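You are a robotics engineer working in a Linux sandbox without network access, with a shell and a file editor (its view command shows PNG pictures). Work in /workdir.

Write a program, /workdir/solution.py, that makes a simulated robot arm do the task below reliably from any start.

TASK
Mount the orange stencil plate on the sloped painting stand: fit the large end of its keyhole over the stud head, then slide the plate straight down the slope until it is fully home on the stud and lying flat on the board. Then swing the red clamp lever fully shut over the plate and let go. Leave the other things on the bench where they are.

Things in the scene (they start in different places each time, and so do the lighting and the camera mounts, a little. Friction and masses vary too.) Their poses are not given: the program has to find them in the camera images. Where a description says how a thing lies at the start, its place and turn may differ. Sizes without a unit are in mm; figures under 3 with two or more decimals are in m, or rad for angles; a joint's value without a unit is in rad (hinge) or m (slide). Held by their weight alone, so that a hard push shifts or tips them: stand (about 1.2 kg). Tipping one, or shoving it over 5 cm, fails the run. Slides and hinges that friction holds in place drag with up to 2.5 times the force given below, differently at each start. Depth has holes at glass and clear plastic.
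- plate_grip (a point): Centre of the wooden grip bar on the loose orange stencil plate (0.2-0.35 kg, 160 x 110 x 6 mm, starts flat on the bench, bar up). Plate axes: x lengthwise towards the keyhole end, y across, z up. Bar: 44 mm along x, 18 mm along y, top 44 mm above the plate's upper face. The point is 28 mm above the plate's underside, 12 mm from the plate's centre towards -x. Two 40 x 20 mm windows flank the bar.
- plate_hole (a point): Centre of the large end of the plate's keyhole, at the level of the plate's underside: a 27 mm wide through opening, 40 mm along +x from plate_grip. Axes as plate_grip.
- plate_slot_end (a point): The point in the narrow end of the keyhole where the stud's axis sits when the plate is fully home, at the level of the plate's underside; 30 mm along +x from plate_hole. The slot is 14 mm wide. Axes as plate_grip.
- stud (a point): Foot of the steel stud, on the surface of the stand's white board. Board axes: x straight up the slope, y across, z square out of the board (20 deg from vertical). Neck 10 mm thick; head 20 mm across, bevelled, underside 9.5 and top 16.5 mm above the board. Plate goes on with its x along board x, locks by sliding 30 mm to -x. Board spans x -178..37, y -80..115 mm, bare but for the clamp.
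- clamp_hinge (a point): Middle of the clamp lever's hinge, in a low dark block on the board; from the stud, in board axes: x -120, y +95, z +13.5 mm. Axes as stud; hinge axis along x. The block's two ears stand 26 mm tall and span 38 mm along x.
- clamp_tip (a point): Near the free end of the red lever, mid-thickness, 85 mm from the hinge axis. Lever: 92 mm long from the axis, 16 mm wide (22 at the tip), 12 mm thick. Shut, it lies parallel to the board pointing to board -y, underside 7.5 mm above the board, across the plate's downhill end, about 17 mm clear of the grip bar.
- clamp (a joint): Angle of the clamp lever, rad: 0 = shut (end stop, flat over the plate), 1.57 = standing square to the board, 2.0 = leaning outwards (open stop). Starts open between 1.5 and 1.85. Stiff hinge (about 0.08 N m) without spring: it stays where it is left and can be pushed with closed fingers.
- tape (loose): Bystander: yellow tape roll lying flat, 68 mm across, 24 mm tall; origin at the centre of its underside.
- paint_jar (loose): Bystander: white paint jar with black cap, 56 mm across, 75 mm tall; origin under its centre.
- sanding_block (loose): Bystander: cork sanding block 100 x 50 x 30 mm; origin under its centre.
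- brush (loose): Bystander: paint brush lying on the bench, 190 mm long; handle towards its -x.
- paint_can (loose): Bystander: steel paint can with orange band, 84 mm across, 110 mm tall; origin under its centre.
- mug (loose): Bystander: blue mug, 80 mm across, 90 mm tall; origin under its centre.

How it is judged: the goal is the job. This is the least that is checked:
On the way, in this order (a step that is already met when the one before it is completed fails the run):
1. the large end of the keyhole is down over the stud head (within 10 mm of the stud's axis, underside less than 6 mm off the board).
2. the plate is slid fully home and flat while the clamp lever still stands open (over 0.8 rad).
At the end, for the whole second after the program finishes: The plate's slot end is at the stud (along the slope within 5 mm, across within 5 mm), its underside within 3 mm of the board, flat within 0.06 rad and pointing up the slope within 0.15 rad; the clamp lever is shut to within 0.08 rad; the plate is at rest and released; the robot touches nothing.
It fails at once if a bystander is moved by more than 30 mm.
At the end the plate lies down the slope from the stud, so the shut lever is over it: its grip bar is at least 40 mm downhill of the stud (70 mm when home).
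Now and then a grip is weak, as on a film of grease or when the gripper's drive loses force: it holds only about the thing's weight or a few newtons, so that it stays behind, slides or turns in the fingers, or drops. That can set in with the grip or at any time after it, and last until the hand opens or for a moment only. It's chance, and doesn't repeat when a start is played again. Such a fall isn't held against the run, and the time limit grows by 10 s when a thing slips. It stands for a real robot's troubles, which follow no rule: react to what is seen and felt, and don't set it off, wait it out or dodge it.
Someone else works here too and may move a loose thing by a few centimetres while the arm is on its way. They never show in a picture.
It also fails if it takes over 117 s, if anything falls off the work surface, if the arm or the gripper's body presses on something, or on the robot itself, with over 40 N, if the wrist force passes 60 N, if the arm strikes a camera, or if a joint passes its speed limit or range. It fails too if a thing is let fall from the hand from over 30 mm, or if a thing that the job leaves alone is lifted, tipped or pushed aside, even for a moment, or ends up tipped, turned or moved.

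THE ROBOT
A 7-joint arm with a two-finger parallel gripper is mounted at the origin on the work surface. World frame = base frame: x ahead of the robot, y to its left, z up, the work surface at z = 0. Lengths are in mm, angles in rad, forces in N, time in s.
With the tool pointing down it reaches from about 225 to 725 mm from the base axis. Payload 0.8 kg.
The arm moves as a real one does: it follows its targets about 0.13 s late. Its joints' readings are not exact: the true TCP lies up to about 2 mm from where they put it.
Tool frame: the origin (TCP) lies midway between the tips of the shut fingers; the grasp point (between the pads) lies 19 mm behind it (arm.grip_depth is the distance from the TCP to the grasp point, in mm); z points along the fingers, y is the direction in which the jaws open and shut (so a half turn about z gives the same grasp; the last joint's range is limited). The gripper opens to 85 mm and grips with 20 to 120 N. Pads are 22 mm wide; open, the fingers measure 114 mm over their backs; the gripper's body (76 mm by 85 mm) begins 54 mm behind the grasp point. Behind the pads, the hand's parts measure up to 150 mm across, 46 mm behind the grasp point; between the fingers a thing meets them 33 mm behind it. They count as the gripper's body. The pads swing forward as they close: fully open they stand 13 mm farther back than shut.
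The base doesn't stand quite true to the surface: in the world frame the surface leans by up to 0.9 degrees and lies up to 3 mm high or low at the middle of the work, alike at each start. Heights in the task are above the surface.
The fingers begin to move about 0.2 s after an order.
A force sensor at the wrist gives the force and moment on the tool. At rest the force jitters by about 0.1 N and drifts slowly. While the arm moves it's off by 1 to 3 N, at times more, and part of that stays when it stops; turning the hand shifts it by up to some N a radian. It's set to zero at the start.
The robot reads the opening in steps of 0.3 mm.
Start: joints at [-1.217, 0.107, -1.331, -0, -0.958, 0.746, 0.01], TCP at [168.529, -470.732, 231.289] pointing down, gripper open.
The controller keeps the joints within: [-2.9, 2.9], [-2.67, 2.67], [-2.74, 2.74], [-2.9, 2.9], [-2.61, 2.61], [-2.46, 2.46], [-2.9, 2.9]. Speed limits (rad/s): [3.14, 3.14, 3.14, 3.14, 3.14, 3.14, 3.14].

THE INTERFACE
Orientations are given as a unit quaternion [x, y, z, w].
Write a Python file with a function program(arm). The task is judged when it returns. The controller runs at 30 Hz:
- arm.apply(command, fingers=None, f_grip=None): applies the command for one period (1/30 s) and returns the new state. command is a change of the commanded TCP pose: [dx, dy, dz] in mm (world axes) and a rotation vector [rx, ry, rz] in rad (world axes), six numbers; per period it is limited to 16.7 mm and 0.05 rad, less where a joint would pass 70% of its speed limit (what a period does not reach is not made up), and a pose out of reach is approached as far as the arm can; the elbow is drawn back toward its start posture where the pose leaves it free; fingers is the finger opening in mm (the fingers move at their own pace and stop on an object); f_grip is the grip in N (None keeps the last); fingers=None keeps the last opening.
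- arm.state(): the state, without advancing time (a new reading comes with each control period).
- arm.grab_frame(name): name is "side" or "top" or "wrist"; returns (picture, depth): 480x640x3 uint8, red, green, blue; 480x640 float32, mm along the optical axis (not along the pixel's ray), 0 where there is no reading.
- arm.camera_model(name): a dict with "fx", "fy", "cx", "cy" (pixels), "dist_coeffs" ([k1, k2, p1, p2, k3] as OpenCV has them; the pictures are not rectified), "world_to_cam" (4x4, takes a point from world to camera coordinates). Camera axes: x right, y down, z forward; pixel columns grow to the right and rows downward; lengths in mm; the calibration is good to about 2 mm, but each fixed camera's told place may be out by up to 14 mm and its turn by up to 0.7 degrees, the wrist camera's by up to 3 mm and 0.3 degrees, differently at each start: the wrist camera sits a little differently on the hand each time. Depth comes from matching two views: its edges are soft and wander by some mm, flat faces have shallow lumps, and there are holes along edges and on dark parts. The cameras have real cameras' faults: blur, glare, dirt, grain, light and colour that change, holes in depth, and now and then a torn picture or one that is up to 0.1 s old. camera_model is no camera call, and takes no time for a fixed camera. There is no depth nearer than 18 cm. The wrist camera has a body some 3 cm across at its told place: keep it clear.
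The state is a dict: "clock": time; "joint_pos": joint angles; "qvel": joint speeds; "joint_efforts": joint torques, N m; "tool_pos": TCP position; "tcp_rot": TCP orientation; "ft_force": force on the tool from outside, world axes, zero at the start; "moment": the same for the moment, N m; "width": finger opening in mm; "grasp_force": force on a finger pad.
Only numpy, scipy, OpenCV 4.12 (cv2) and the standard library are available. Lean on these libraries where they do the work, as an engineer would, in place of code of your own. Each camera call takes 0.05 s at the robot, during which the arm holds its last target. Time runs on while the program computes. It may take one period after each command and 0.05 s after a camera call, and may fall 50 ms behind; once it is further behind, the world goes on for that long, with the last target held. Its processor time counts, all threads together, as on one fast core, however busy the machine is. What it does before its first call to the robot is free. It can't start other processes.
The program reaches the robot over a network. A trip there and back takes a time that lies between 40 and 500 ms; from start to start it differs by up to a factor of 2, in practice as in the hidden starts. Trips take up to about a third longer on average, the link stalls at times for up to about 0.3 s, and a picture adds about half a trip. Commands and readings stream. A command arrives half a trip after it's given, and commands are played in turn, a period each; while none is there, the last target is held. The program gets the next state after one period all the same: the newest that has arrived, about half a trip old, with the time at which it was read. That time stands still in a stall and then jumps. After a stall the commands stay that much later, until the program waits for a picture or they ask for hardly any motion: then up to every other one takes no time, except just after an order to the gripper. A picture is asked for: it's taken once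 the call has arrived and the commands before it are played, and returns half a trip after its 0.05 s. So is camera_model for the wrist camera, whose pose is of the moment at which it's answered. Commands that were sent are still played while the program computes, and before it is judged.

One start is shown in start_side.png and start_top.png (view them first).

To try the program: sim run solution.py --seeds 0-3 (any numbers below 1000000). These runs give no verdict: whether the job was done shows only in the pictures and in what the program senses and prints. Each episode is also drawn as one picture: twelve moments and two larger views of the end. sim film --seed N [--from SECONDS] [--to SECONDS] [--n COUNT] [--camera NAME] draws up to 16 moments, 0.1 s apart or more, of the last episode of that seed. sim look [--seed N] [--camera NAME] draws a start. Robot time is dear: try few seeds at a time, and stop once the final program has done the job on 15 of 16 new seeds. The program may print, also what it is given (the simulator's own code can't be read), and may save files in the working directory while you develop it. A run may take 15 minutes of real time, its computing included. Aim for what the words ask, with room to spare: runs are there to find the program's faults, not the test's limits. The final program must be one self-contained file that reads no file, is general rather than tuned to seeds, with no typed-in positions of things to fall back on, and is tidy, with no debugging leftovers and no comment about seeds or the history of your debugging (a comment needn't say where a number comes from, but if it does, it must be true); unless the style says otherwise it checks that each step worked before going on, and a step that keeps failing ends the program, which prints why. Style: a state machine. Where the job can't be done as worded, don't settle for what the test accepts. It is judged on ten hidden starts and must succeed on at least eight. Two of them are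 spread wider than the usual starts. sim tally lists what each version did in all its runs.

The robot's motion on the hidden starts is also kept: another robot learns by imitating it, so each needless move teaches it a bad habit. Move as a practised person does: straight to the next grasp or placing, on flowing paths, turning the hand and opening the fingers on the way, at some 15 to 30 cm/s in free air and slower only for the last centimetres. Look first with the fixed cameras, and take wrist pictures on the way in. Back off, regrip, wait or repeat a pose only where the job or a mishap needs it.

View /workdir/start_side.png

View /workdir/start_top.png

```bash
cd /workdir; ls -la; sim --help; sim run --help; sim look --help; sim film --help; nproc; python3 -V
```

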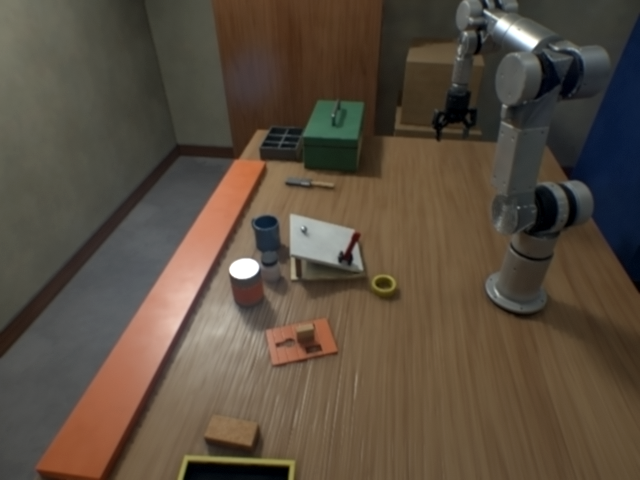

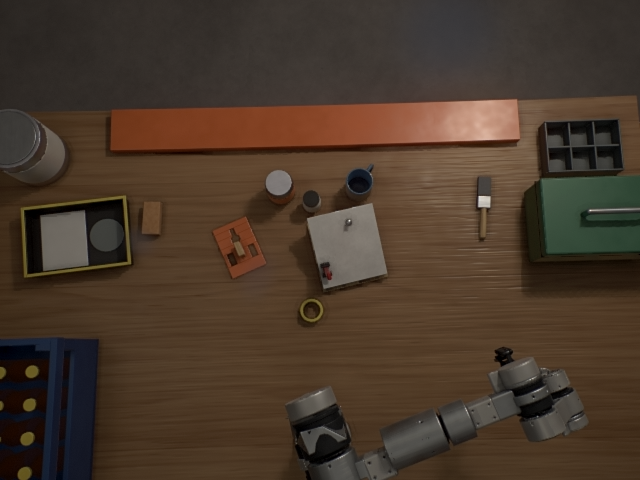

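```text
total 624
drwxr-xr-x  3 agent agent   4096 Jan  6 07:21 .
drwxr-xr-x 23 root  root    4096 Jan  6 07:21 ..
drwxr-xr-x  2 agent agent   4096 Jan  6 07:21 pics
-rw-r--r--  1 agent agent 327419 Jan  1  1970 start_side.png
-rw-r--r--  1 agent agent 297021 Jan  1  1970 start_top.png
usage: sim [-h] {run,look,film,tally} ...

positional arguments:
  {run,look,film,tally}

options:
  -h, --help            show this help message and exit
usage: sim run [-h] [--seeds SEEDS] [--film] program

positional arguments:
  program

options:
  -h, --help     show this help message and exit
  --seeds SEEDS
  --film
usage: sim look [-h] [--seed SEED] [--camera CAMERA]

options:
  -h, --help       show this help message and exit
  --seed SEED
  --camera CAMERA
usage: sim film [-h] [--seed SEED] [--from START] [--to STOP] [--n N]
                [--camera CAMERA]

options:
  -h, --help       show this help message and exit
  --seed SEED
  --from START
  --to STOP
  --n N
  --camera CAMERA
4
Python 3.13.15
```

```bash
cd /workdir; mkdir -p data; cat > probe.py <<'E'
import numpy as np, pickle, time, os
def program(arm):
    s=arm.state(); print(s, arm.grip_depth)
    out={}
    for n in ("top","side","wrist"):
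        out[n]=(arm.grab_frame(n), arm.camera_model(n)); print(n, arm.state()["clock"])
    print(out["top"][1],out["side"][1],out["wrist"][1])
    out["state"]=s
    pickle.dump(out,open("data/p_%d.pkl"%time.time_ns(),"wb"))
E
sim run probe.py --seeds 0-7; ls data pics; sim tally
```

```text
seed 0: ran (3.44 s)
  peaks (forces smoothed over 0.04 s; joint_speed as a share of its limit): {'wrist_N': 0.08, 'joint_speed': 0.0}
  printed:
    {'clock': 0.0, 'joint_pos': array([-1.21708619e+00,  1.06687128e-01, -1.34252064e+00,  1.23673219e-03,
           -9.60982424e-01,  7.46051161e-01,  1.01195709e-02]), 'qvel': array([ 5.18142601e-04, -8.33295830e-04, -1.11724457e-03,  1.20301860e-03,
            1.17494354e-03,  1.35339818e-03, -1.15498270e-05]), 'joint_efforts': array([ 2.44781528e-01, -2.83107222e+01,  2.15306135e+01, -7.38024241e-01,
            1.70893543e+00,  1.18937682e-01,  1.10848224e-02]), 'tool_pos': array([ 167.07963571, -465.62647112,  225.49988687]), 'tcp_rot': array([ 0.81760242, -0.57573628, -0.00568253, -0.00466155]), 'ft_force': array([0., 0., 0.]), 'moment': array([-0.00349157, -0.00225847, -0.00525187]), 'grasp_force': 0.0, 'width': 85.526} 18.700000000000003
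    top 0.4083
    side 1.0167
    wrist 1.9667
    {'fx': 600.5, 'fy': 600.5, 'cx': 332.1, 'cy': 243.9, 'dist_coeffs': array([0.0734, 0.    , 0.    , 0.    , 0.    ]), 'world_to_cam': array([[-1.29762285e-02, -9.99844188e-01,  1.19673050e-02,
            -3.80301707e+01],
           [-9.88469422e-01,  1.10210318e-02, -1.51019002e-01,
             5.58870375e+02],
           [ 1.50863579e-01, -1.37889721e-02, -9.88458418e-01,
             1.74557643e+03],
           [ 0.00000000e+00,  0.00000000e+00,  0.00000000e+00,
             1.00000000e+00]])} {'fx': 425.88, 'fy': 425.88, 'cx': 319.5, 'cy': 239.5, 'dist_coeffs': array([-0.05,  0.06,  0.  ,  0.  ,  0.  ]), 'world_to_cam': array([[-9.88637861e-01, -1.47755008e-01,  2.76339969e-02,
             5.30678833e+02],
           [-1.11398956e-01,  5.96756904e-01, -7.94651792e-01,
             1.62864814e+02],
           [ 1.00923003e-01, -7.88701246e-01, -6.06436223e-01,
             1.16833330e+03],
           [ 0.00000000e+00,  0.00000000e+00,  0.00000000e+00,
             1.00000000e+00]])} {'fx': 422.1333333333333, 'fy': 422.1333333333333, 'cx': 316.56666666666666, 'cy': 239.63333333333333, 'dist_coeffs': array([0.043, 0.   , 0.   , 0.   , 0.   ]), 'world_to_cam': array([[-9.41634599e-01, -3.36635795e-01, -7.89816970e-04,
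             2.09795030e+01],
           [-3.21349318e-01,  8.98171454e-01,  3.00037756e-01,
             4.32165890e+02],
           [-1.00294057e-01,  2.82779739e-01, -9.53927000e-01,
             5.22476397e+02],
           [ 0.00000000e+00,  0.00000000e+00,  0.00000000e+00,
             1.00000000e+00]])}
seed 1: ran (2.94 s)
  peaks (forces smoothed over 0.04 s; joint_speed as a share of its limit): {'wrist_N': 0.08, 'joint_speed': 0.0}
  printed:
    {'clock': 0.0, 'joint_pos': array([-1.21707411e+00,  1.06698198e-01, -1.34253748e+00,  1.22470892e-03,
           -9.60979012e-01,  7.46083110e-01,  1.00956960e-02]), 'qvel': array([ 0.00069792, -0.00037673,  0.00122828,  0.00226656,  0.00132926,
            0.00042022,  0.00034066]), 'joint_efforts': array([ 2.46395568e-01, -2.82987122e+01,  2.15363872e+01, -7.23727690e-01,
            1.71963378e+00,  1.23550360e-01,  1.08967783e-02]), 'tool_pos': array([ 167.07540576, -465.61187213,  225.48713283]), 'tcp_rot': array([ 0.81761216, -0.5757221 , -0.00570912, -0.00467269]), 'ft_force': array([0., 0., 0.]), 'moment': array([ 0.0051826 , -0.01185754,  0.00350817]), 'grasp_force': 0.0, 'width': 85.526} 18.700000000000003
    top 0.325
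    side 0.7833
    wrist 1.5083
    {'fx': 600.5, 'fy': 600.5, 'cx': 332.1, 'cy': 243.9, 'dist_coeffs': array([0.0734, 0.    , 0.    , 0.    , 0.    ]), 'world_to_cam': array([[-1.96819503e-02, -9.99805395e-01,  1.33921292e-03,
            -3.64553868e+00],
           [-9.87402346e-01,  1.92274129e-02, -1.57057039e-01,
             5.44710816e+02],
           [ 1.57000725e-01, -4.41353080e-03, -9.87588625e-01,
             1.76126073e+03],
           [ 0.00000000e+00,  0.00000000e+00,  0.00000000e+00,
             1.00000000e+00]])} {'fx': 425.88, 'fy': 425.88, 'cx': 319.5, 'cy': 239.5, 'dist_coeffs': array([-0.05,  0.06,  0.  ,  0.  ,  0.  ]), 'world_to_cam': array([[-9.93305499e-01, -1.15222984e-01, -8.23703490e-03,
             5.34392115e+02],
           [-6.36283524e-02,  6.05247308e-01, -7.93490472e-01,
             1.37733132e+02],
           [ 9.64137833e-02, -7.87654340e-01, -6.08526929e-01,
             1.19107485e+03],
           [ 0.00000000e+00,  0.00000000e+00,  0.00000000e+00,
             1.00000000e+00]])} {'fx': 422.1333333333333, 'fy': 422.1333333333333, 'cx': 316.56666666666666, 'cy': 239.63333333333333, 'dist_coeffs': array([0.043, 0.   , 0.   , 0.   , 0.   ]), 'world_to_cam': array([[-9.41633192e-01, -3.36639723e-01, -7.93204626e-04,
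             2.09763873e+01],
           [-3.21354182e-01,  8.98170220e-01,  3.00036239e-01,
             4.32165301e+02],
           [-1.00291684e-01,  2.82778981e-01, -9.53927474e-01,
             5.22479684e+02],
           [ 0.00000000e+00,  0.00000000e+00,  0.00000000e+00,
             1.00000000e+00]])}
seed 2: ran (3.83 s)
  peaks (forces smoothed over 0.04 s; joint_speed as a share of its limit): {'wrist_N': 0.08, 'joint_speed': 0.0}
  printed:
    {'clock': 0.0, 'joint_pos': array([-1.21705785e+00,  1.06698611e-01, -1.34252971e+00,  1.23560580e-03,
           -9.60992153e-01,  7.46092801e-01,  1.01037459e-02]), 'qvel': array([ 2.51389756e-03,  1.13781091e-04,  6.37664244e-04,  3.06755466e-04,
            1.17750002e-03, -2.07068457e-04, -3.93601941e-05]), 'joint_efforts': array([ 2.44564863e-01, -2.83097360e+01,  2.15184373e+01, -7.38155242e-01,
            1.71222570e+00,  1.19752783e-01, -1.90588181e-03]), 'tool_pos': array([ 167.08519893, -465.60239715,  225.48949855]), 'tcp_rot': array([ 0.81761488, -0.57571813, -0.00571249, -0.00468146]), 'ft_force': array([0., 0., 0.]), 'moment': array([ 0.00130522,  0.00680941, -0.00370866]), 'grasp_force': 0.0, 'width': 85.526} 18.700000000000003
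    top 0.4833
    side 1.1833
    wrist 2.3167
    {'fx': 600.5, 'fy': 600.5, 'cx': 332.1, 'cy': 243.9, 'dist_coeffs': array([0.0734, 0.    , 0.    , 0.    , 0.    ]), 'world_to_cam': array([[ 1.32800339e-02, -9.99498224e-01,  2.87565922e-02,
            -4.96465210e+01],
           [-9.87236639e-01, -1.76709055e-02, -1.58276842e-01,
             5.67383397e+02],
           [ 1.58705577e-01, -2.62876396e-02, -9.86975937e-01,
             1.77078975e+03],
           [ 0.00000000e+00,  0.00000000e+00,  0.00000000e+00,
             1.00000000e+00]])} {'fx': 425.88, 'fy': 425.88, 'cx': 319.5, 'cy': 239.5, 'dist_coeffs': array([-0.05,  0.06,  0.  ,  0.  ,  0.  ]), 'world_to_cam': array([[-9.88079197e-01, -1.53891385e-01,  4.11618441e-03,
             5.57172078e+02],
           [-9.77383632e-02,  6.06435179e-01, -7.89103026e-01,
             1.59979901e+02],
           [ 1.18939959e-01, -7.80098593e-01, -6.14247077e-01,
             1.20084565e+03],
           [ 0.00000000e+00,  0.00000000e+00,  0.00000000e+00,
             1.00000000e+00]])} {'fx': 422.1333333333333, 'fy': 422.1333333333333, 'cx': 316.56666666666666, 'cy': 239.63333333333333, 'dist_coeffs': array([0.043, 0.   , 0.   , 0.   , 0.   ]), 'world_to_cam': array([[-9.41633972e-01, -3.36637545e-01, -7.91412859e-04,
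             2.09663631e+01],
           [-3.21351118e-01,  8.98169792e-01,  3.00040804e-01,
             4.32159363e+02],
           [-1.00294177e-01,  2.82782935e-01, -9.53926040e-01,
             5.22484440e+02],
           [ 0.00000000e+00,  0.00000000e+00,  0.00000000e+00,
             1.00000000e+00]])}
seed 3: ran (3.42 s)
  peaks (forces smoothed over 0.04 s; joint_speed as a share of its limit): {'wrist_N': 0.08, 'joint_speed': 0.0}
  printed:
    {'clock': 0.0, 'joint_pos': array([-1.21706957e+00,  1.06696438e-01, -1.34254178e+00,  1.23423311e-03,
           -9.60962755e-01,  7.46076746e-01,  1.01075547e-02]), 'qvel': array([ 0.00187217,  0.00035642, -0.0003417 ,  0.000593  ,  0.00058189,
           -0.00126098, -0.00019968]), 'joint_efforts': array([ 2.56758135e-01, -2.83046073e+01,  2.15247076e+01, -7.49123400e-01,
            1.71191346e+00,  1.26723684e-01,  1.34033148e-02]), 'tool_pos': array([ 167.08360887, -465.61643022,  225.4870802 ]), 'tcp_rot': array([ 0.81761046, -0.57572463, -0.00569821, -0.00467083]), 'ft_force': array([0., 0., 0.]), 'moment': array([-0.00344924, -0.00479507, -0.0073325 ]), 'grasp_force': 0.0, 'width': 85.526} 18.700000000000003
    top 0.4083
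    side 1.0
    wrist 1.9417
    {'fx': 600.5, 'fy': 600.5, 'cx': 332.1, 'cy': 243.9, 'dist_coeffs': array([0.0734, 0.    , 0.    , 0.    , 0.    ]), 'world_to_cam': array([[ 2.35584329e-02, -9.99625884e-01,  1.38957292e-02,
            -4.17713892e+01],
           [-9.90699788e-01, -2.52067723e-02, -1.33710689e-01,
             5.34715142e+02],
           [ 1.34010933e-01, -1.06164817e-02, -9.90922984e-01,
             1.78242145e+03],
           [ 0.00000000e+00,  0.00000000e+00,  0.00000000e+00,
             1.00000000e+00]])} {'fx': 425.88, 'fy': 425.88, 'cx': 319.5, 'cy': 239.5, 'dist_coeffs': array([-0.05,  0.06,  0.  ,  0.  ,  0.  ]), 'world_to_cam': array([[-9.90217968e-01, -1.38925004e-01,  1.29699158e-02,
             5.19374162e+02],
           [-9.05163924e-02,  5.68859821e-01, -8.17438247e-01,
             1.81528830e+02],
           [ 1.06184548e-01, -8.10616030e-01, -5.75870206e-01,
             1.19091084e+03],
           [ 0.00000000e+00,  0.00000000e+00,  0.00000000e+00,
             1.00000000e+00]])} {'fx': 422.1333333333333, 'fy': 422.1333333333333, 'cx': 316.56666666666666, 'cy': 239.63333333333333, 'dist_coeffs': array([0.043, 0.   , 0.   , 0.   , 0.   ]), 'world_to_cam': array([[-9.41634807e-01, -3.36635214e-01, -7.89756330e-04,
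             2.09753671e+01],
           [-3.21348794e-01,  8.98171793e-01,  3.00037304e-01,
             4.32163351e+02],
           [-1.00293785e-01,  2.82779356e-01, -9.53927142e-01,
             5.22477729e+02],
           [ 0.00000000e+00,  0.00000000e+00,  0.00000000e+00,
             1.00000000e+00]])}
seed 4: ran (2.83 s)
  peaks (forces smoothed over 0.04 s; joint_speed as a share of its limit): {'wrist_N': 0.08, 'joint_speed': 0.0}
  printed:
    {'clock': 0.0, 'joint_pos': array([-1.21707126e+00,  1.06698706e-01, -1.34253312e+00,  1.24391845e-03,
           -9.60976492e-01,  7.46075922e-01,  1.00813427e-02]), 'qvel': array([ 0.00139208, -0.00087008, -0.00066349,  0.00149296,  0.00105339,
           -0.00075922, -0.00020287]), 'joint_efforts': array([ 2.48874857e-01, -2.83194558e+01,  2.15203188e+01, -7.35952750e-01,
            1.70644997e+00,  1.35563692e-01, -4.81530065e-03]), 'tool_pos': array([ 167.08571371, -465.61319287,  225.48885766]), 'tcp_rot': array([ 0.81761785, -0.57571408, -0.00569811, -0.00467672]), 'ft_force': array([0., 0., 0.]), 'moment': array([ 0.01361951, -0.0097821 ,  0.01462579]), 'grasp_force': 0.0, 'width': 85.526} 18.700000000000003
    top 0.3
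    side 0.725
    wrist 1.4
    {'fx': 600.5, 'fy': 600.5, 'cx': 332.1, 'cy': 243.9, 'dist_coeffs': array([0.0734, 0.    , 0.    , 0.    , 0.    ]), 'world_to_cam': array([[ 6.58774050e-03, -9.99975262e-01,  2.46517676e-03,
            -2.68468867e+01],
           [-9.87476177e-01, -6.89396232e-03, -1.57617490e-01,
             5.48159624e+02],
           [ 1.57630585e-01, -1.39596021e-03, -9.87497165e-01,
             1.76055396e+03],
           [ 0.00000000e+00,  0.00000000e+00,  0.00000000e+00,
             1.00000000e+00]])} {'fx': 425.88, 'fy': 425.88, 'cx': 319.5, 'cy': 239.5, 'dist_coeffs': array([-0.05,  0.06,  0.  ,  0.  ,  0.  ]), 'world_to_cam': array([[-9.94737628e-01, -1.01388673e-01,  1.47441153e-02,
             5.15071552e+02],
           [-7.44113889e-02,  6.16018929e-01, -7.84208916e-01,
             1.55912174e+02],
           [ 7.04272473e-02, -7.81179247e-01, -6.20321680e-01,
             1.19111084e+03],
           [ 0.00000000e+00,  0.00000000e+00,  0.00000000e+00,
             1.00000000e+00]])} {'fx': 422.1333333333333, 'fy': 422.1333333333333, 'cx': 316.56666666666666, 'cy': 239.63333333333333, 'dist_coeffs': array([0.043, 0.   , 0.   , 0.   , 0.   ]), 'world_to_cam': array([[-9.41632902e-01, -3.36640529e-01, -7.94401093e-04,
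             2.09780483e+01],
           [-3.21354184e-01,  8.98166706e-01,  3.00046758e-01,
             4.32161251e+02],
           [-1.00294395e-01,  2.82789184e-01, -9.53924165e-01,
             5.22479769e+02],
           [ 0.00000000e+00,  0.00000000e+00,  0.00000000e+00,
             1.00000000e+00]])}
seed 5: ran (3.23 s)
  peaks (forces smoothed over 0.04 s; joint_speed as a share of its limit): {'wrist_N': 0.08, 'joint_speed': 0.0}
  printed:
    {'clock': 0.0, 'joint_pos': array([-1.21706866e+00,  1.06685898e-01, -1.34253626e+00,  1.21581294e-03,
           -9.60974197e-01,  7.46060745e-01,  1.00776843e-02]), 'qvel': array([ 0.00114453, -0.00141391,  0.00027476,  0.00118385,  0.00112378,
           -0.0020635 , -0.00091565]), 'joint_efforts': array([ 2.53884194e-01, -2.83223728e+01,  2.15313261e+01, -7.54651528e-01,
            1.70428274e+00,  1.16770122e-01,  1.59859182e-02]), 'tool_pos': array([ 167.07803002, -465.62162211,  225.49411741]), 'tcp_rot': array([ 0.8176187 , -0.57571306, -0.00569484, -0.00465755]), 'ft_force': array([0., 0., 0.]), 'moment': array([-0.001151  ,  0.00308088,  0.00493868]), 'grasp_force': 0.0, 'width': 85.526} 18.700000000000003
    top 0.375
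    side 0.9167
    wrist 1.775
    {'fx': 600.5, 'fy': 600.5, 'cx': 332.1, 'cy': 243.9, 'dist_coeffs': array([0.0734, 0.    , 0.    , 0.    , 0.    ]), 'world_to_cam': array([[-2.13905501e-02, -9.99520077e-01,  2.24066889e-02,
            -3.20084863e+01],
           [-9.88466755e-01,  1.77826326e-02, -1.50390332e-01,
             5.45005307e+02],
           [ 1.49919706e-01, -2.53651990e-02, -9.88372748e-01,
             1.75239055e+03],
           [ 0.00000000e+00,  0.00000000e+00,  0.00000000e+00,
             1.00000000e+00]])} {'fx': 425.88, 'fy': 425.88, 'cx': 319.5, 'cy': 239.5, 'dist_coeffs': array([-0.05,  0.06,  0.  ,  0.  ,  0.  ]), 'world_to_cam': array([[-9.91564989e-01, -1.28409071e-01, -1.76063621e-02,
             5.32109041e+02],
           [-6.31588368e-02,  5.97329090e-01, -7.99505422e-01,
             1.58882280e+02],
           [ 1.13180540e-01, -7.91649587e-01, -6.00400780e-01,
             1.18609148e+03],
           [ 0.00000000e+00,  0.00000000e+00,  0.00000000e+00,
             1.00000000e+00]])} {'fx': 422.1333333333333, 'fy': 422.1333333333333, 'cx': 316.56666666666666, 'cy': 239.63333333333333, 'dist_coeffs': array([0.043, 0.   , 0.   , 0.   , 0.   ]), 'world_to_cam': array([[-9.41634835e-01, -3.36635135e-01, -7.89708919e-04,
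             2.09684896e+01],
           [-3.21348748e-01,  8.98171942e-01,  3.00036907e-01,
             4.32161809e+02],
           [-1.00293671e-01,  2.82778976e-01, -9.53927267e-01,
             5.22482272e+02],
           [ 0.00000000e+00,  0.00000000e+00,  0.00000000e+00,
             1.00000000e+00]])}
seed 6: ran (3.16 s)
  peaks (forces smoothed over 0.04 s; joint_speed as a share of its limit): {'wrist_N': 0.08, 'joint_speed': 0.0}
  printed:
    {'clock': 0.0, 'joint_pos': array([-1.21708728e+00,  1.06683914e-01, -1.34253670e+00,  1.22905114e-03,
           -9.60996167e-01,  7.46090716e-01,  1.00985833e-02]), 'qvel': array([ 1.82857727e-03, -9.66320646e-04, -4.91399428e-04,  1.58389618e-03,
            8.32106034e-04, -8.34330550e-04, -8.64445314e-05]), 'joint_efforts': array([ 2.59059913e-01, -2.82993346e+01,  2.15311261e+01, -7.35869762e-01,
            1.69897583e+00,  1.25908945e-01,  2.51163666e-03]), 'tool_pos': array([ 167.06809194, -465.60577051,  225.49329715]), 'tcp_rot': array([ 0.81760767, -0.5757284 , -0.00571187, -0.00467724]), 'ft_force': array([0., 0., 0.]), 'moment': array([0.00599182, 0.00218049, 0.00277904]), 'grasp_force': 0.0, 'width': 85.526} 18.700000000000003
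    top 0.3667
    side 0.8833
    wrist 1.7083
    {'fx': 600.5, 'fy': 600.5, 'cx': 332.1, 'cy': 243.9, 'dist_coeffs': array([0.0734, 0.    , 0.    , 0.    , 0.    ]), 'world_to_cam': array([[ 1.58316960e-02, -9.99669748e-01,  2.02423316e-02,
            -6.27652994e+01],
           [-9.89442891e-01, -1.85800715e-02, -1.43727332e-01,
             5.57451217e+02],
           [ 1.44055969e-01, -1.77531837e-02, -9.89410280e-01,
             1.76025299e+03],
           [ 0.00000000e+00,  0.00000000e+00,  0.00000000e+00,
             1.00000000e+00]])} {'fx': 425.88, 'fy': 425.88, 'cx': 319.5, 'cy': 239.5, 'dist_coeffs': array([-0.05,  0.06,  0.  ,  0.  ,  0.  ]), 'world_to_cam': array([[-9.91743505e-01, -1.26692918e-01,  1.98424799e-02,
             5.17052229e+02],
           [-9.10693232e-02,  5.86878930e-01, -8.04536823e-01,
             1.81802588e+02],
           [ 9.02839843e-02, -7.99701211e-01, -5.93571205e-01,
             1.19066883e+03],
           [ 0.00000000e+00,  0.00000000e+00,  0.00000000e+00,
             1.00000000e+00]])} {'fx': 422.1333333333333, 'fy': 422.1333333333333, 'cx': 316.56666666666666, 'cy': 239.63333333333333, 'dist_coeffs': array([0.043, 0.   , 0.   , 0.   , 0.   ]), 'world_to_cam': array([[-9.41632716e-01, -3.36641052e-01, -7.94309071e-04,
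             2.09777179e+01],
           [-3.21355329e-01,  8.98168434e-01,  3.00040357e-01,
             4.32162554e+02],
           [-1.00292478e-01,  2.82783072e-01, -9.53926178e-01,
             5.22478672e+02],
           [ 0.00000000e+00,  0.00000000e+00,  0.00000000e+00,
             1.00000000e+00]])}
seed 7: ran (2.89 s)
  peaks (forces smoothed over 0.04 s; joint_speed as a share of its limit): {'wrist_N': 0.08, 'joint_speed': 0.0}
  printed:
    {'clock': 0.0, 'joint_pos': array([-1.21708285e+00,  1.06699118e-01, -1.34253927e+00,  1.21117433e-03,
           -9.60976395e-01,  7.46064657e-01,  1.00979484e-02]), 'qvel': array([ 1.80318334e-03, -2.16228848e-04,  9.09795625e-04,  4.98447497e-04,
            1.03491512e-03, -3.19913100e-05, -6.63247117e-04]), 'joint_efforts': array([ 2.69424839e-01, -2.83180638e+01,  2.15111516e+01, -7.24755780e-01,
            1.70556692e+00,  1.06025718e-01,  1.19675314e-02]), 'tool_pos': array([ 167.06830622, -465.62099444,  225.48608883]), 'tcp_rot': array([ 0.81760855, -0.57572735, -0.00570536, -0.00466197]), 'ft_force': array([0., 0., 0.]), 'moment': array([-0.00731405,  0.00489811,  0.0132693 ]), 'grasp_force': 0.0, 'width': 85.526} 18.700000000000003
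    top 0.3167
    side 0.7583
    wrist 1.4667
    {'fx': 600.5, 'fy': 600.5, 'cx': 332.1, 'cy': 243.9, 'dist_coeffs': array([0.0734, 0.    , 0.    , 0.    , 0.    ]), 'world_to_cam': array([[ 3.31897962e-02, -9.99431859e-01,  5.86489853e-03,
            -3.92731149e+01],
           [-9.85255267e-01, -3.37033380e-02, -1.67738319e-01,
             5.55337151e+02],
           [ 1.67840687e-01, -2.11221526e-04, -9.85814110e-01,
             1.74257234e+03],
           [ 0.00000000e+00,  0.00000000e+00,  0.00000000e+00,
             1.00000000e+00]])} {'fx': 425.88, 'fy': 425.88, 'cx': 319.5, 'cy': 239.5, 'dist_coeffs': array([-0.05,  0.06,  0.  ,  0.  ,  0.  ]), 'world_to_cam': array([[-9.91917354e-01, -1.25866706e-01, -1.60479001e-02,
             5.28631294e+02],
           [-6.65442020e-02,  6.23713038e-01, -7.78815713e-01,
             1.24562381e+02],
           [ 1.08036253e-01, -7.71452927e-01, -6.27047486e-01,
             1.18522030e+03],
           [ 0.00000000e+00,  0.00000000e+00,  0.00000000e+00,
             1.00000000e+00]])} {'fx': 422.1333333333333, 'fy': 422.1333333333333, 'cx': 316.56666666666666, 'cy': 239.63333333333333, 'dist_coeffs': array([0.043, 0.   , 0.   , 0.   , 0.   ]), 'world_to_cam': array([[-9.41636029e-01, -3.36631798e-01, -7.87959775e-04,
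             2.09712443e+01],
           [-3.21344016e-01,  8.98170285e-01,  3.00046935e-01,
             4.32158761e+02],
           [-1.00297617e-01,  2.82788210e-01, -9.53924114e-01,
             5.22480293e+02],
           [ 0.00000000e+00,  0.00000000e+00,  0.00000000e+00,
             1.00000000e+00]])}
8 run
data:
p_1799220098937810077.pkl
p_1799220099795233742.pkl
p_1799220100988201297.pkl
p_1799220101042586491.pkl
p_1799220112605807087.pkl
p_1799220115644345073.pkl
p_1799220115773543647.pkl
p_1799220116309872000.pkl

pics:
version 1, probe.py: 8 runs, on seeds 0-7; peak wrist force 0 N, highest fall 0 mm, largest shift of a thing to be left alone 0 mm
The program as it stands hasn't run.
```

```bash
cd /workdir; cat > v.py <<'E'
import pickle,glob,cv2,numpy as np
D=[pickle.load(open(f,'rb')) for f in sorted(glob.glob('data/p_*'))]
ims=[cv2.resize(d['top'][0][0][130:370,160:480],None,fx=1.5,fy=1.5,interpolation=cv2.INTER_CUBIC) for d in D]
cv2.imwrite('a.png',np.vstack([np.hstack(ims[:4]),np.hstack(ims[4:8])])[...,::-1])
ims=[cv2.resize(d['side'][0][0][150:390,160:480],None,fx=1.5,fy=1.5,interpolation=cv2.INTER_CUBIC) for d in D]
cv2.imwrite('b.png',np.vstack([np.hstack(ims[:4]),np.hstack(ims[4:8])])[...,::-1])
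def cloud(fr):
    (im,dp),m=fr
    K=np.array([[m['fx'],0,m['cx']],[0,m['fy'],m['cy']],[0,0,1]])
    u,v=np.meshgrid(np.arange(640.),np.arange(480.))
    r=cv2.undistortPoints(np.stack([u,v],-1).reshape(-1,1,2),K,m['dist_coeffs']).reshape(480,640,2)
    P=np.dstack([r*dp[...,None],dp]);T=np.linalg.inv(m['world_to_cam'])
    return P@T[:3,:3].T+T[:3,3]
d=D[0]
o=[]
for n in ('top','side','wrist'):
    P=cloud(d[n]); z=cv2.applyColorMap(np.clip((P[...,2]+20)*1.6,0,255).astype('u1'),cv2.COLORMAP_TURBO); z[d[n][0][1]==0]=0
    o.append(np.vstack([d[n][0][0][...,::-1],z]))
cv2.imwrite('c.png',np.hstack(o))
from scipy.spatial.transform import Rotation as R
s=d['state'];T=np.eye(4);T[:3,:3]=R.from_quat(s['tcp_rot']).as_matrix();T[:3,3]=s['tool_pos']
np.set_printoptions(suppress=True,precision=4)
print(T);print(np.linalg.inv(T)@np.linalg.inv(d['wrist'][1]['world_to_cam']))
for n in ('top','side'):print(np.linalg.inv(d[n][1]['world_to_cam']))
E
python3 v.py
```

View /workdir/a.png

View /workdir/b.png

View /workdir/c.png

```text
[[   0.337    -0.9415   -0.004   167.0754]
 [  -0.9414   -0.337     0.0142 -465.6119]
 [  -0.0147   -0.0011   -0.9999  225.4871]
 [   0.        0.        0.        1.    ]]
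[[  -0.0004   -0.9582   -0.286    72.2299]
 [   1.       -0.0005    0.0001  -20.2245]
 [  -0.0003   -0.286     0.9582 -144.329 ]
 [   0.        0.        0.        1.    ]]
[[  -0.0197   -0.9874    0.157   261.2578]
 [  -0.9998    0.0192   -0.0044   -6.3448]
 [   0.0013   -0.1571   -0.9876 1824.9566]
 [   0.        0.        0.        1.    ]]
[[ -0.9933  -0.0636   0.0964 424.7423]
 [ -0.1152   0.6052  -0.7877 916.3669]
 [ -0.0082  -0.7935  -0.6085 838.4929]
 [  0.       0.       0.       1.    ]]
```

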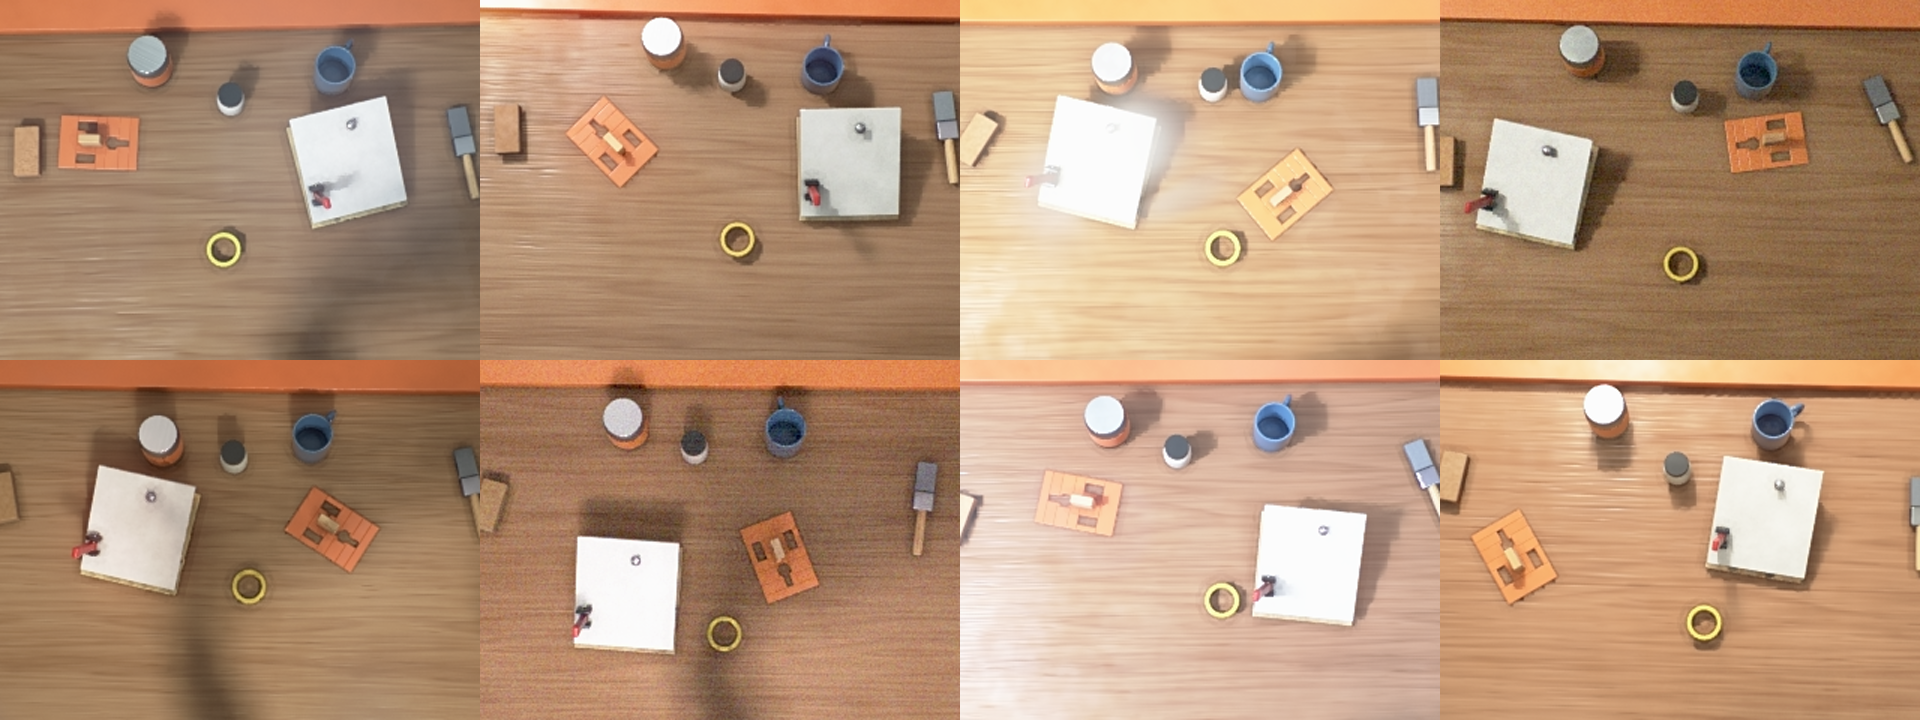

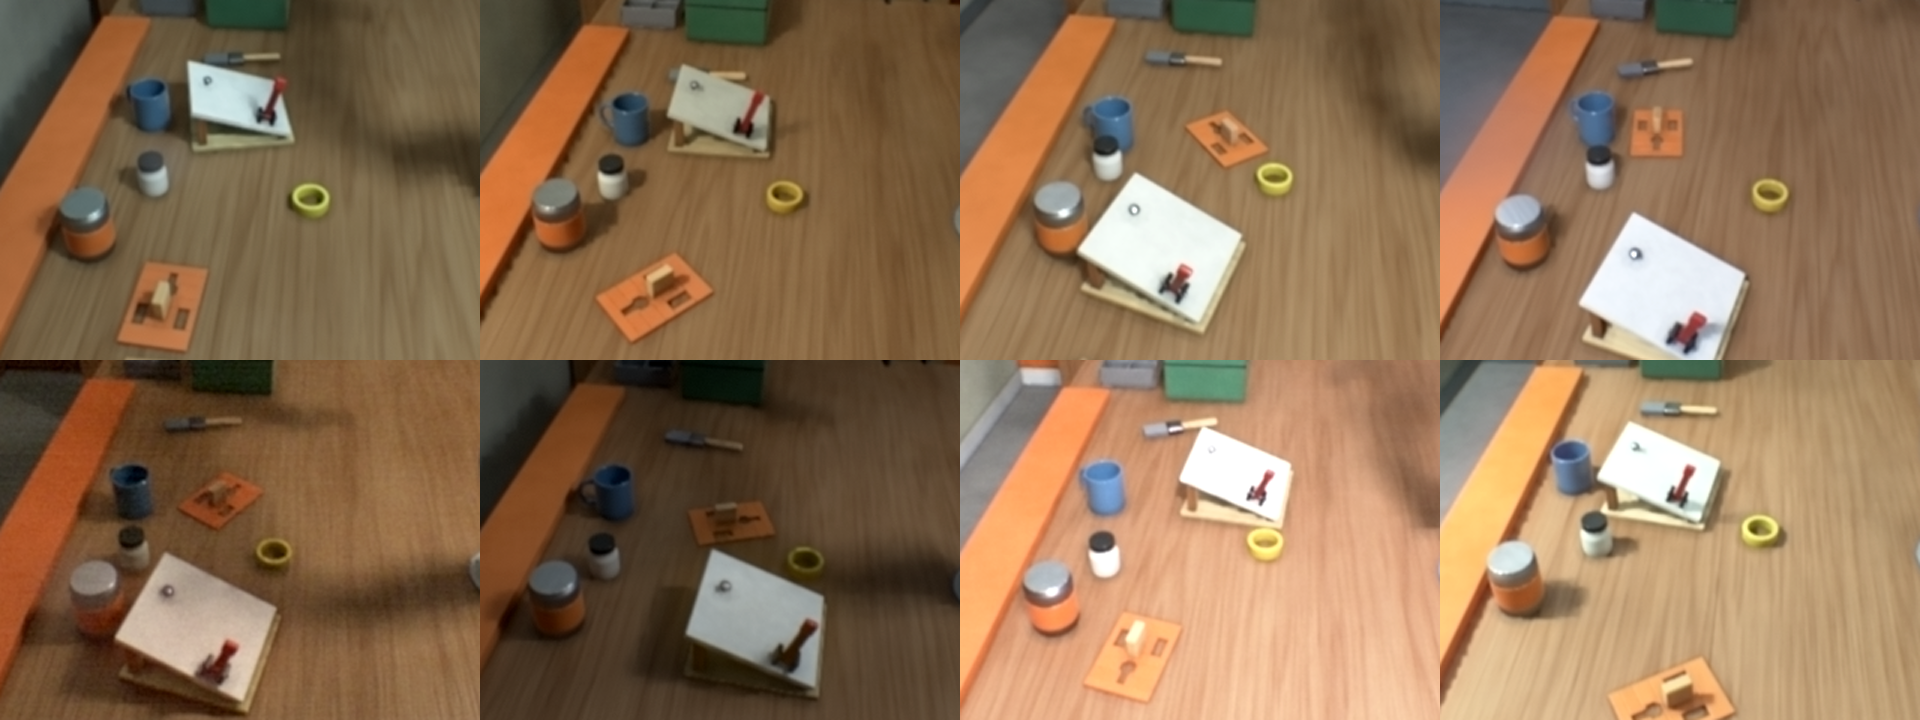

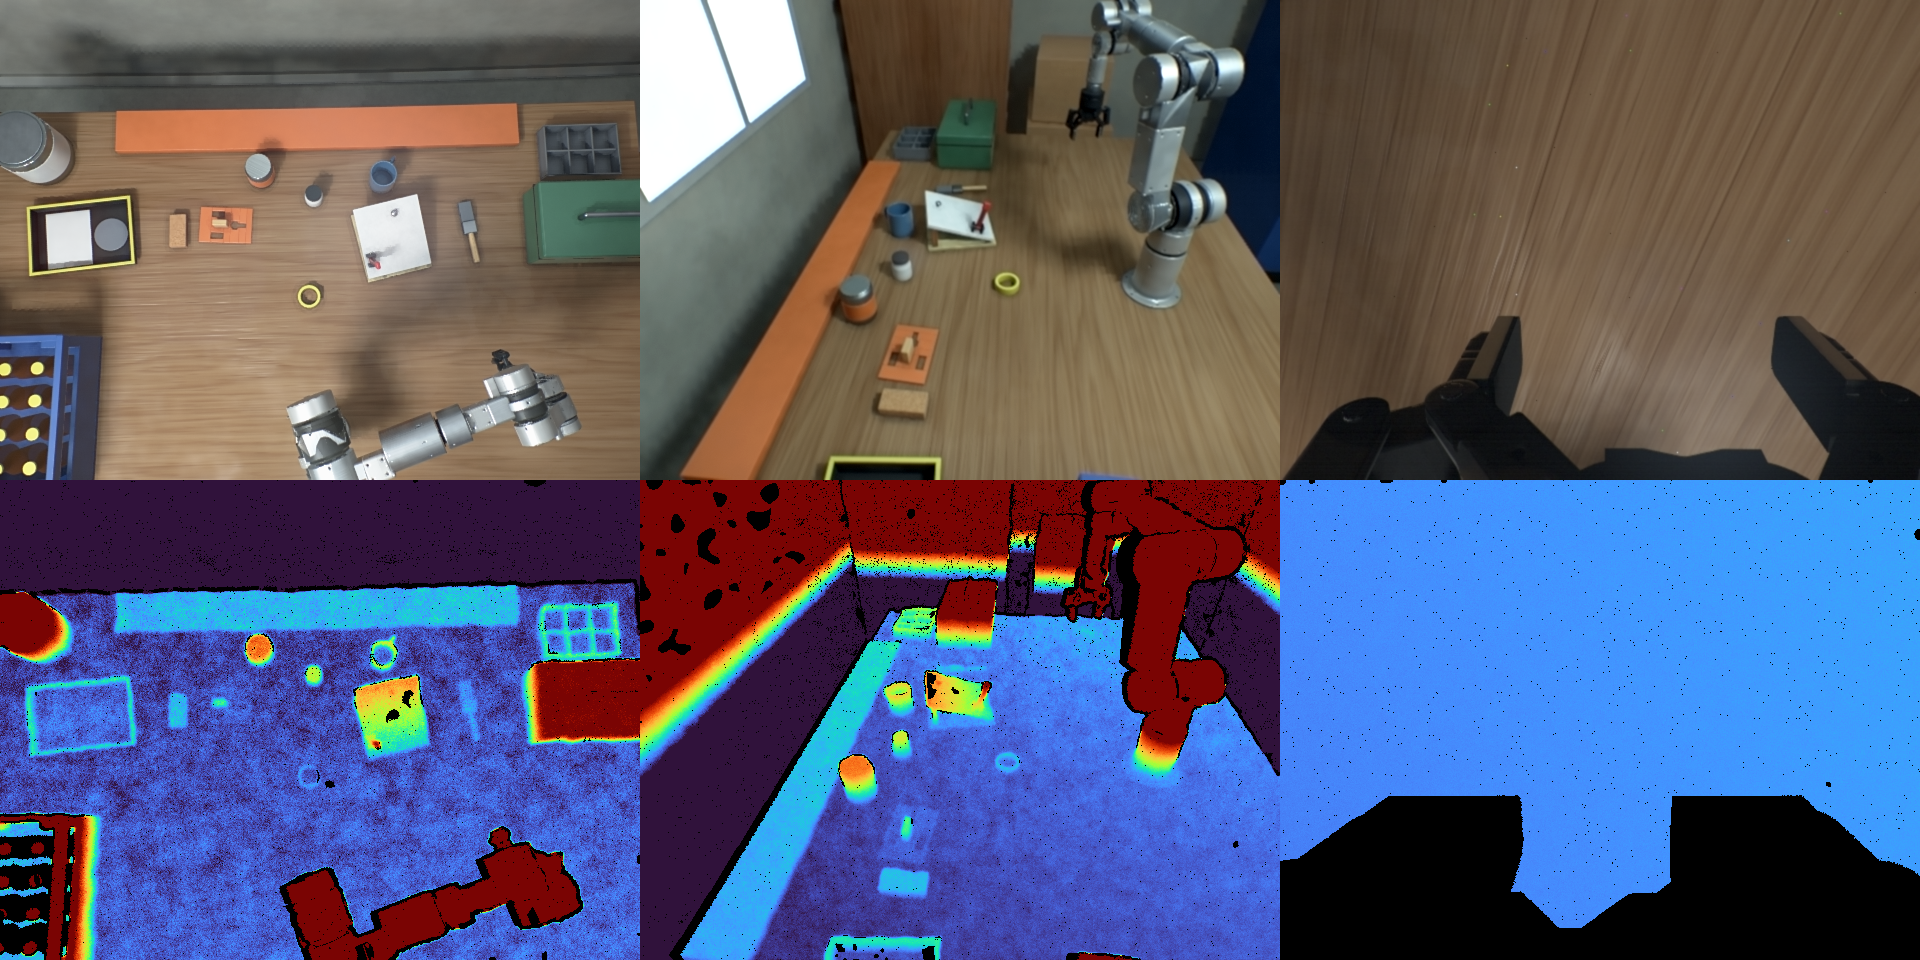

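```bash
cd /workdir; cat >> v.py <<'E'
o=[];o2=[]
for d in D:
  row=[]
  for n in ('top','side'):
    P=cloud(d[n]); ok=(d[n][0][1]>0)&(P[...,0]>200)&(P[...,0]<720)&(abs(P[...,1])<480)
    p=P[ok]; k=abs(p[:,2]-np.median(p[:,2]))<25
    for t in (15,10,8,8):
        c=np.linalg.lstsq(np.c_[p[k,0]-480,p[k,1],np.ones(k.sum())],p[k,2],rcond=None)[0]
        r=p[:,2]-np.c_[p[:,0]-480,p[:,1],np.ones(len(p))]@c; k=abs(r)<t
    print(n,np.degrees(c[:2]),c[2],r[k].std(),end=' | ')
    (im,dp),m=d[n]
    X,Y=np.meshgrid(np.arange(780,180,-2.5),np.arange(550,-550,-2.5),indexing='ij')
    W=np.stack([X,Y,(X-480)*c[0]+Y*c[1]+c[2]+6],-1).reshape(-1,3);T=m['world_to_cam']
    K=np.array([[m['fx'],0,m['cx']],[0,m['fy'],m['cy']],[0,0,1]])
    uv=cv2.projectPoints(W@T[:3,:3].T+T[:3,3],np.zeros(3),np.zeros(3),K,m['dist_coeffs'])[0].reshape(*X.shape,2).astype('f4')
    I=cv2.remap(im,uv,None,cv2.INTER_LINEAR).astype('f4')+8
    f=np.log(I[...,0]/I[...,1]); f-=np.median(f)
    row+=[(I-8)[...,::-1].astype('u1'),cv2.cvtColor(np.clip(f*300+80,0,255).astype('u1'),cv2.COLOR_GRAY2BGR)]
  print()
  o.append(np.hstack(row))
cv2.imwrite('a.png',np.vstack(o))
E
python3 v.py | tail -8
```

View /workdir/a.png

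```text
top [-0.4692 -0.1531] -5.878966429175034 3.9995911763003575 | side [-0.428  -0.7834] -2.1180214613657156 2.628551571220186 | 
top [-0.2982 -1.1454] 5.407817768193651 4.05205006799824 | side [ 0.0354 -1.2469] 10.59046919652496 2.5155068775104406 | 
top [-0.3534 -0.5987] 6.758587335005548 4.012945222641005 | side [-0.8115 -0.424 ] -10.31956959101761 2.4566425630733577 | 
top [ 0.1993 -0.5502] 12.602745789438147 4.040445725251055 | side [ 0.3161 -0.394 ] -8.74516679704169 2.573307617764238 | 
top [-0.3744 -0.6373] -10.565465337006337 4.001417770730615 | side [-0.5512 -0.3914] -10.381269565786308 2.493826662154835 | 
top [-0.0835 -1.1688] -3.328876467338155 4.048076006045432 | side [ 0.2371 -0.7673] 6.015170950239325 2.5051616592868102 | 
top [-0.3114 -0.6757] -5.635148675740775 4.052107869061997 | side [-0.0714 -0.3584] -1.2086998835585183 2.571135515083747 | 
top [ 0.4109 -0.6647] 1.956019483012614 4.012596094681216 | side [-0.184  -0.6244] 0.42306561830850753 2.5969043867982564 |
```

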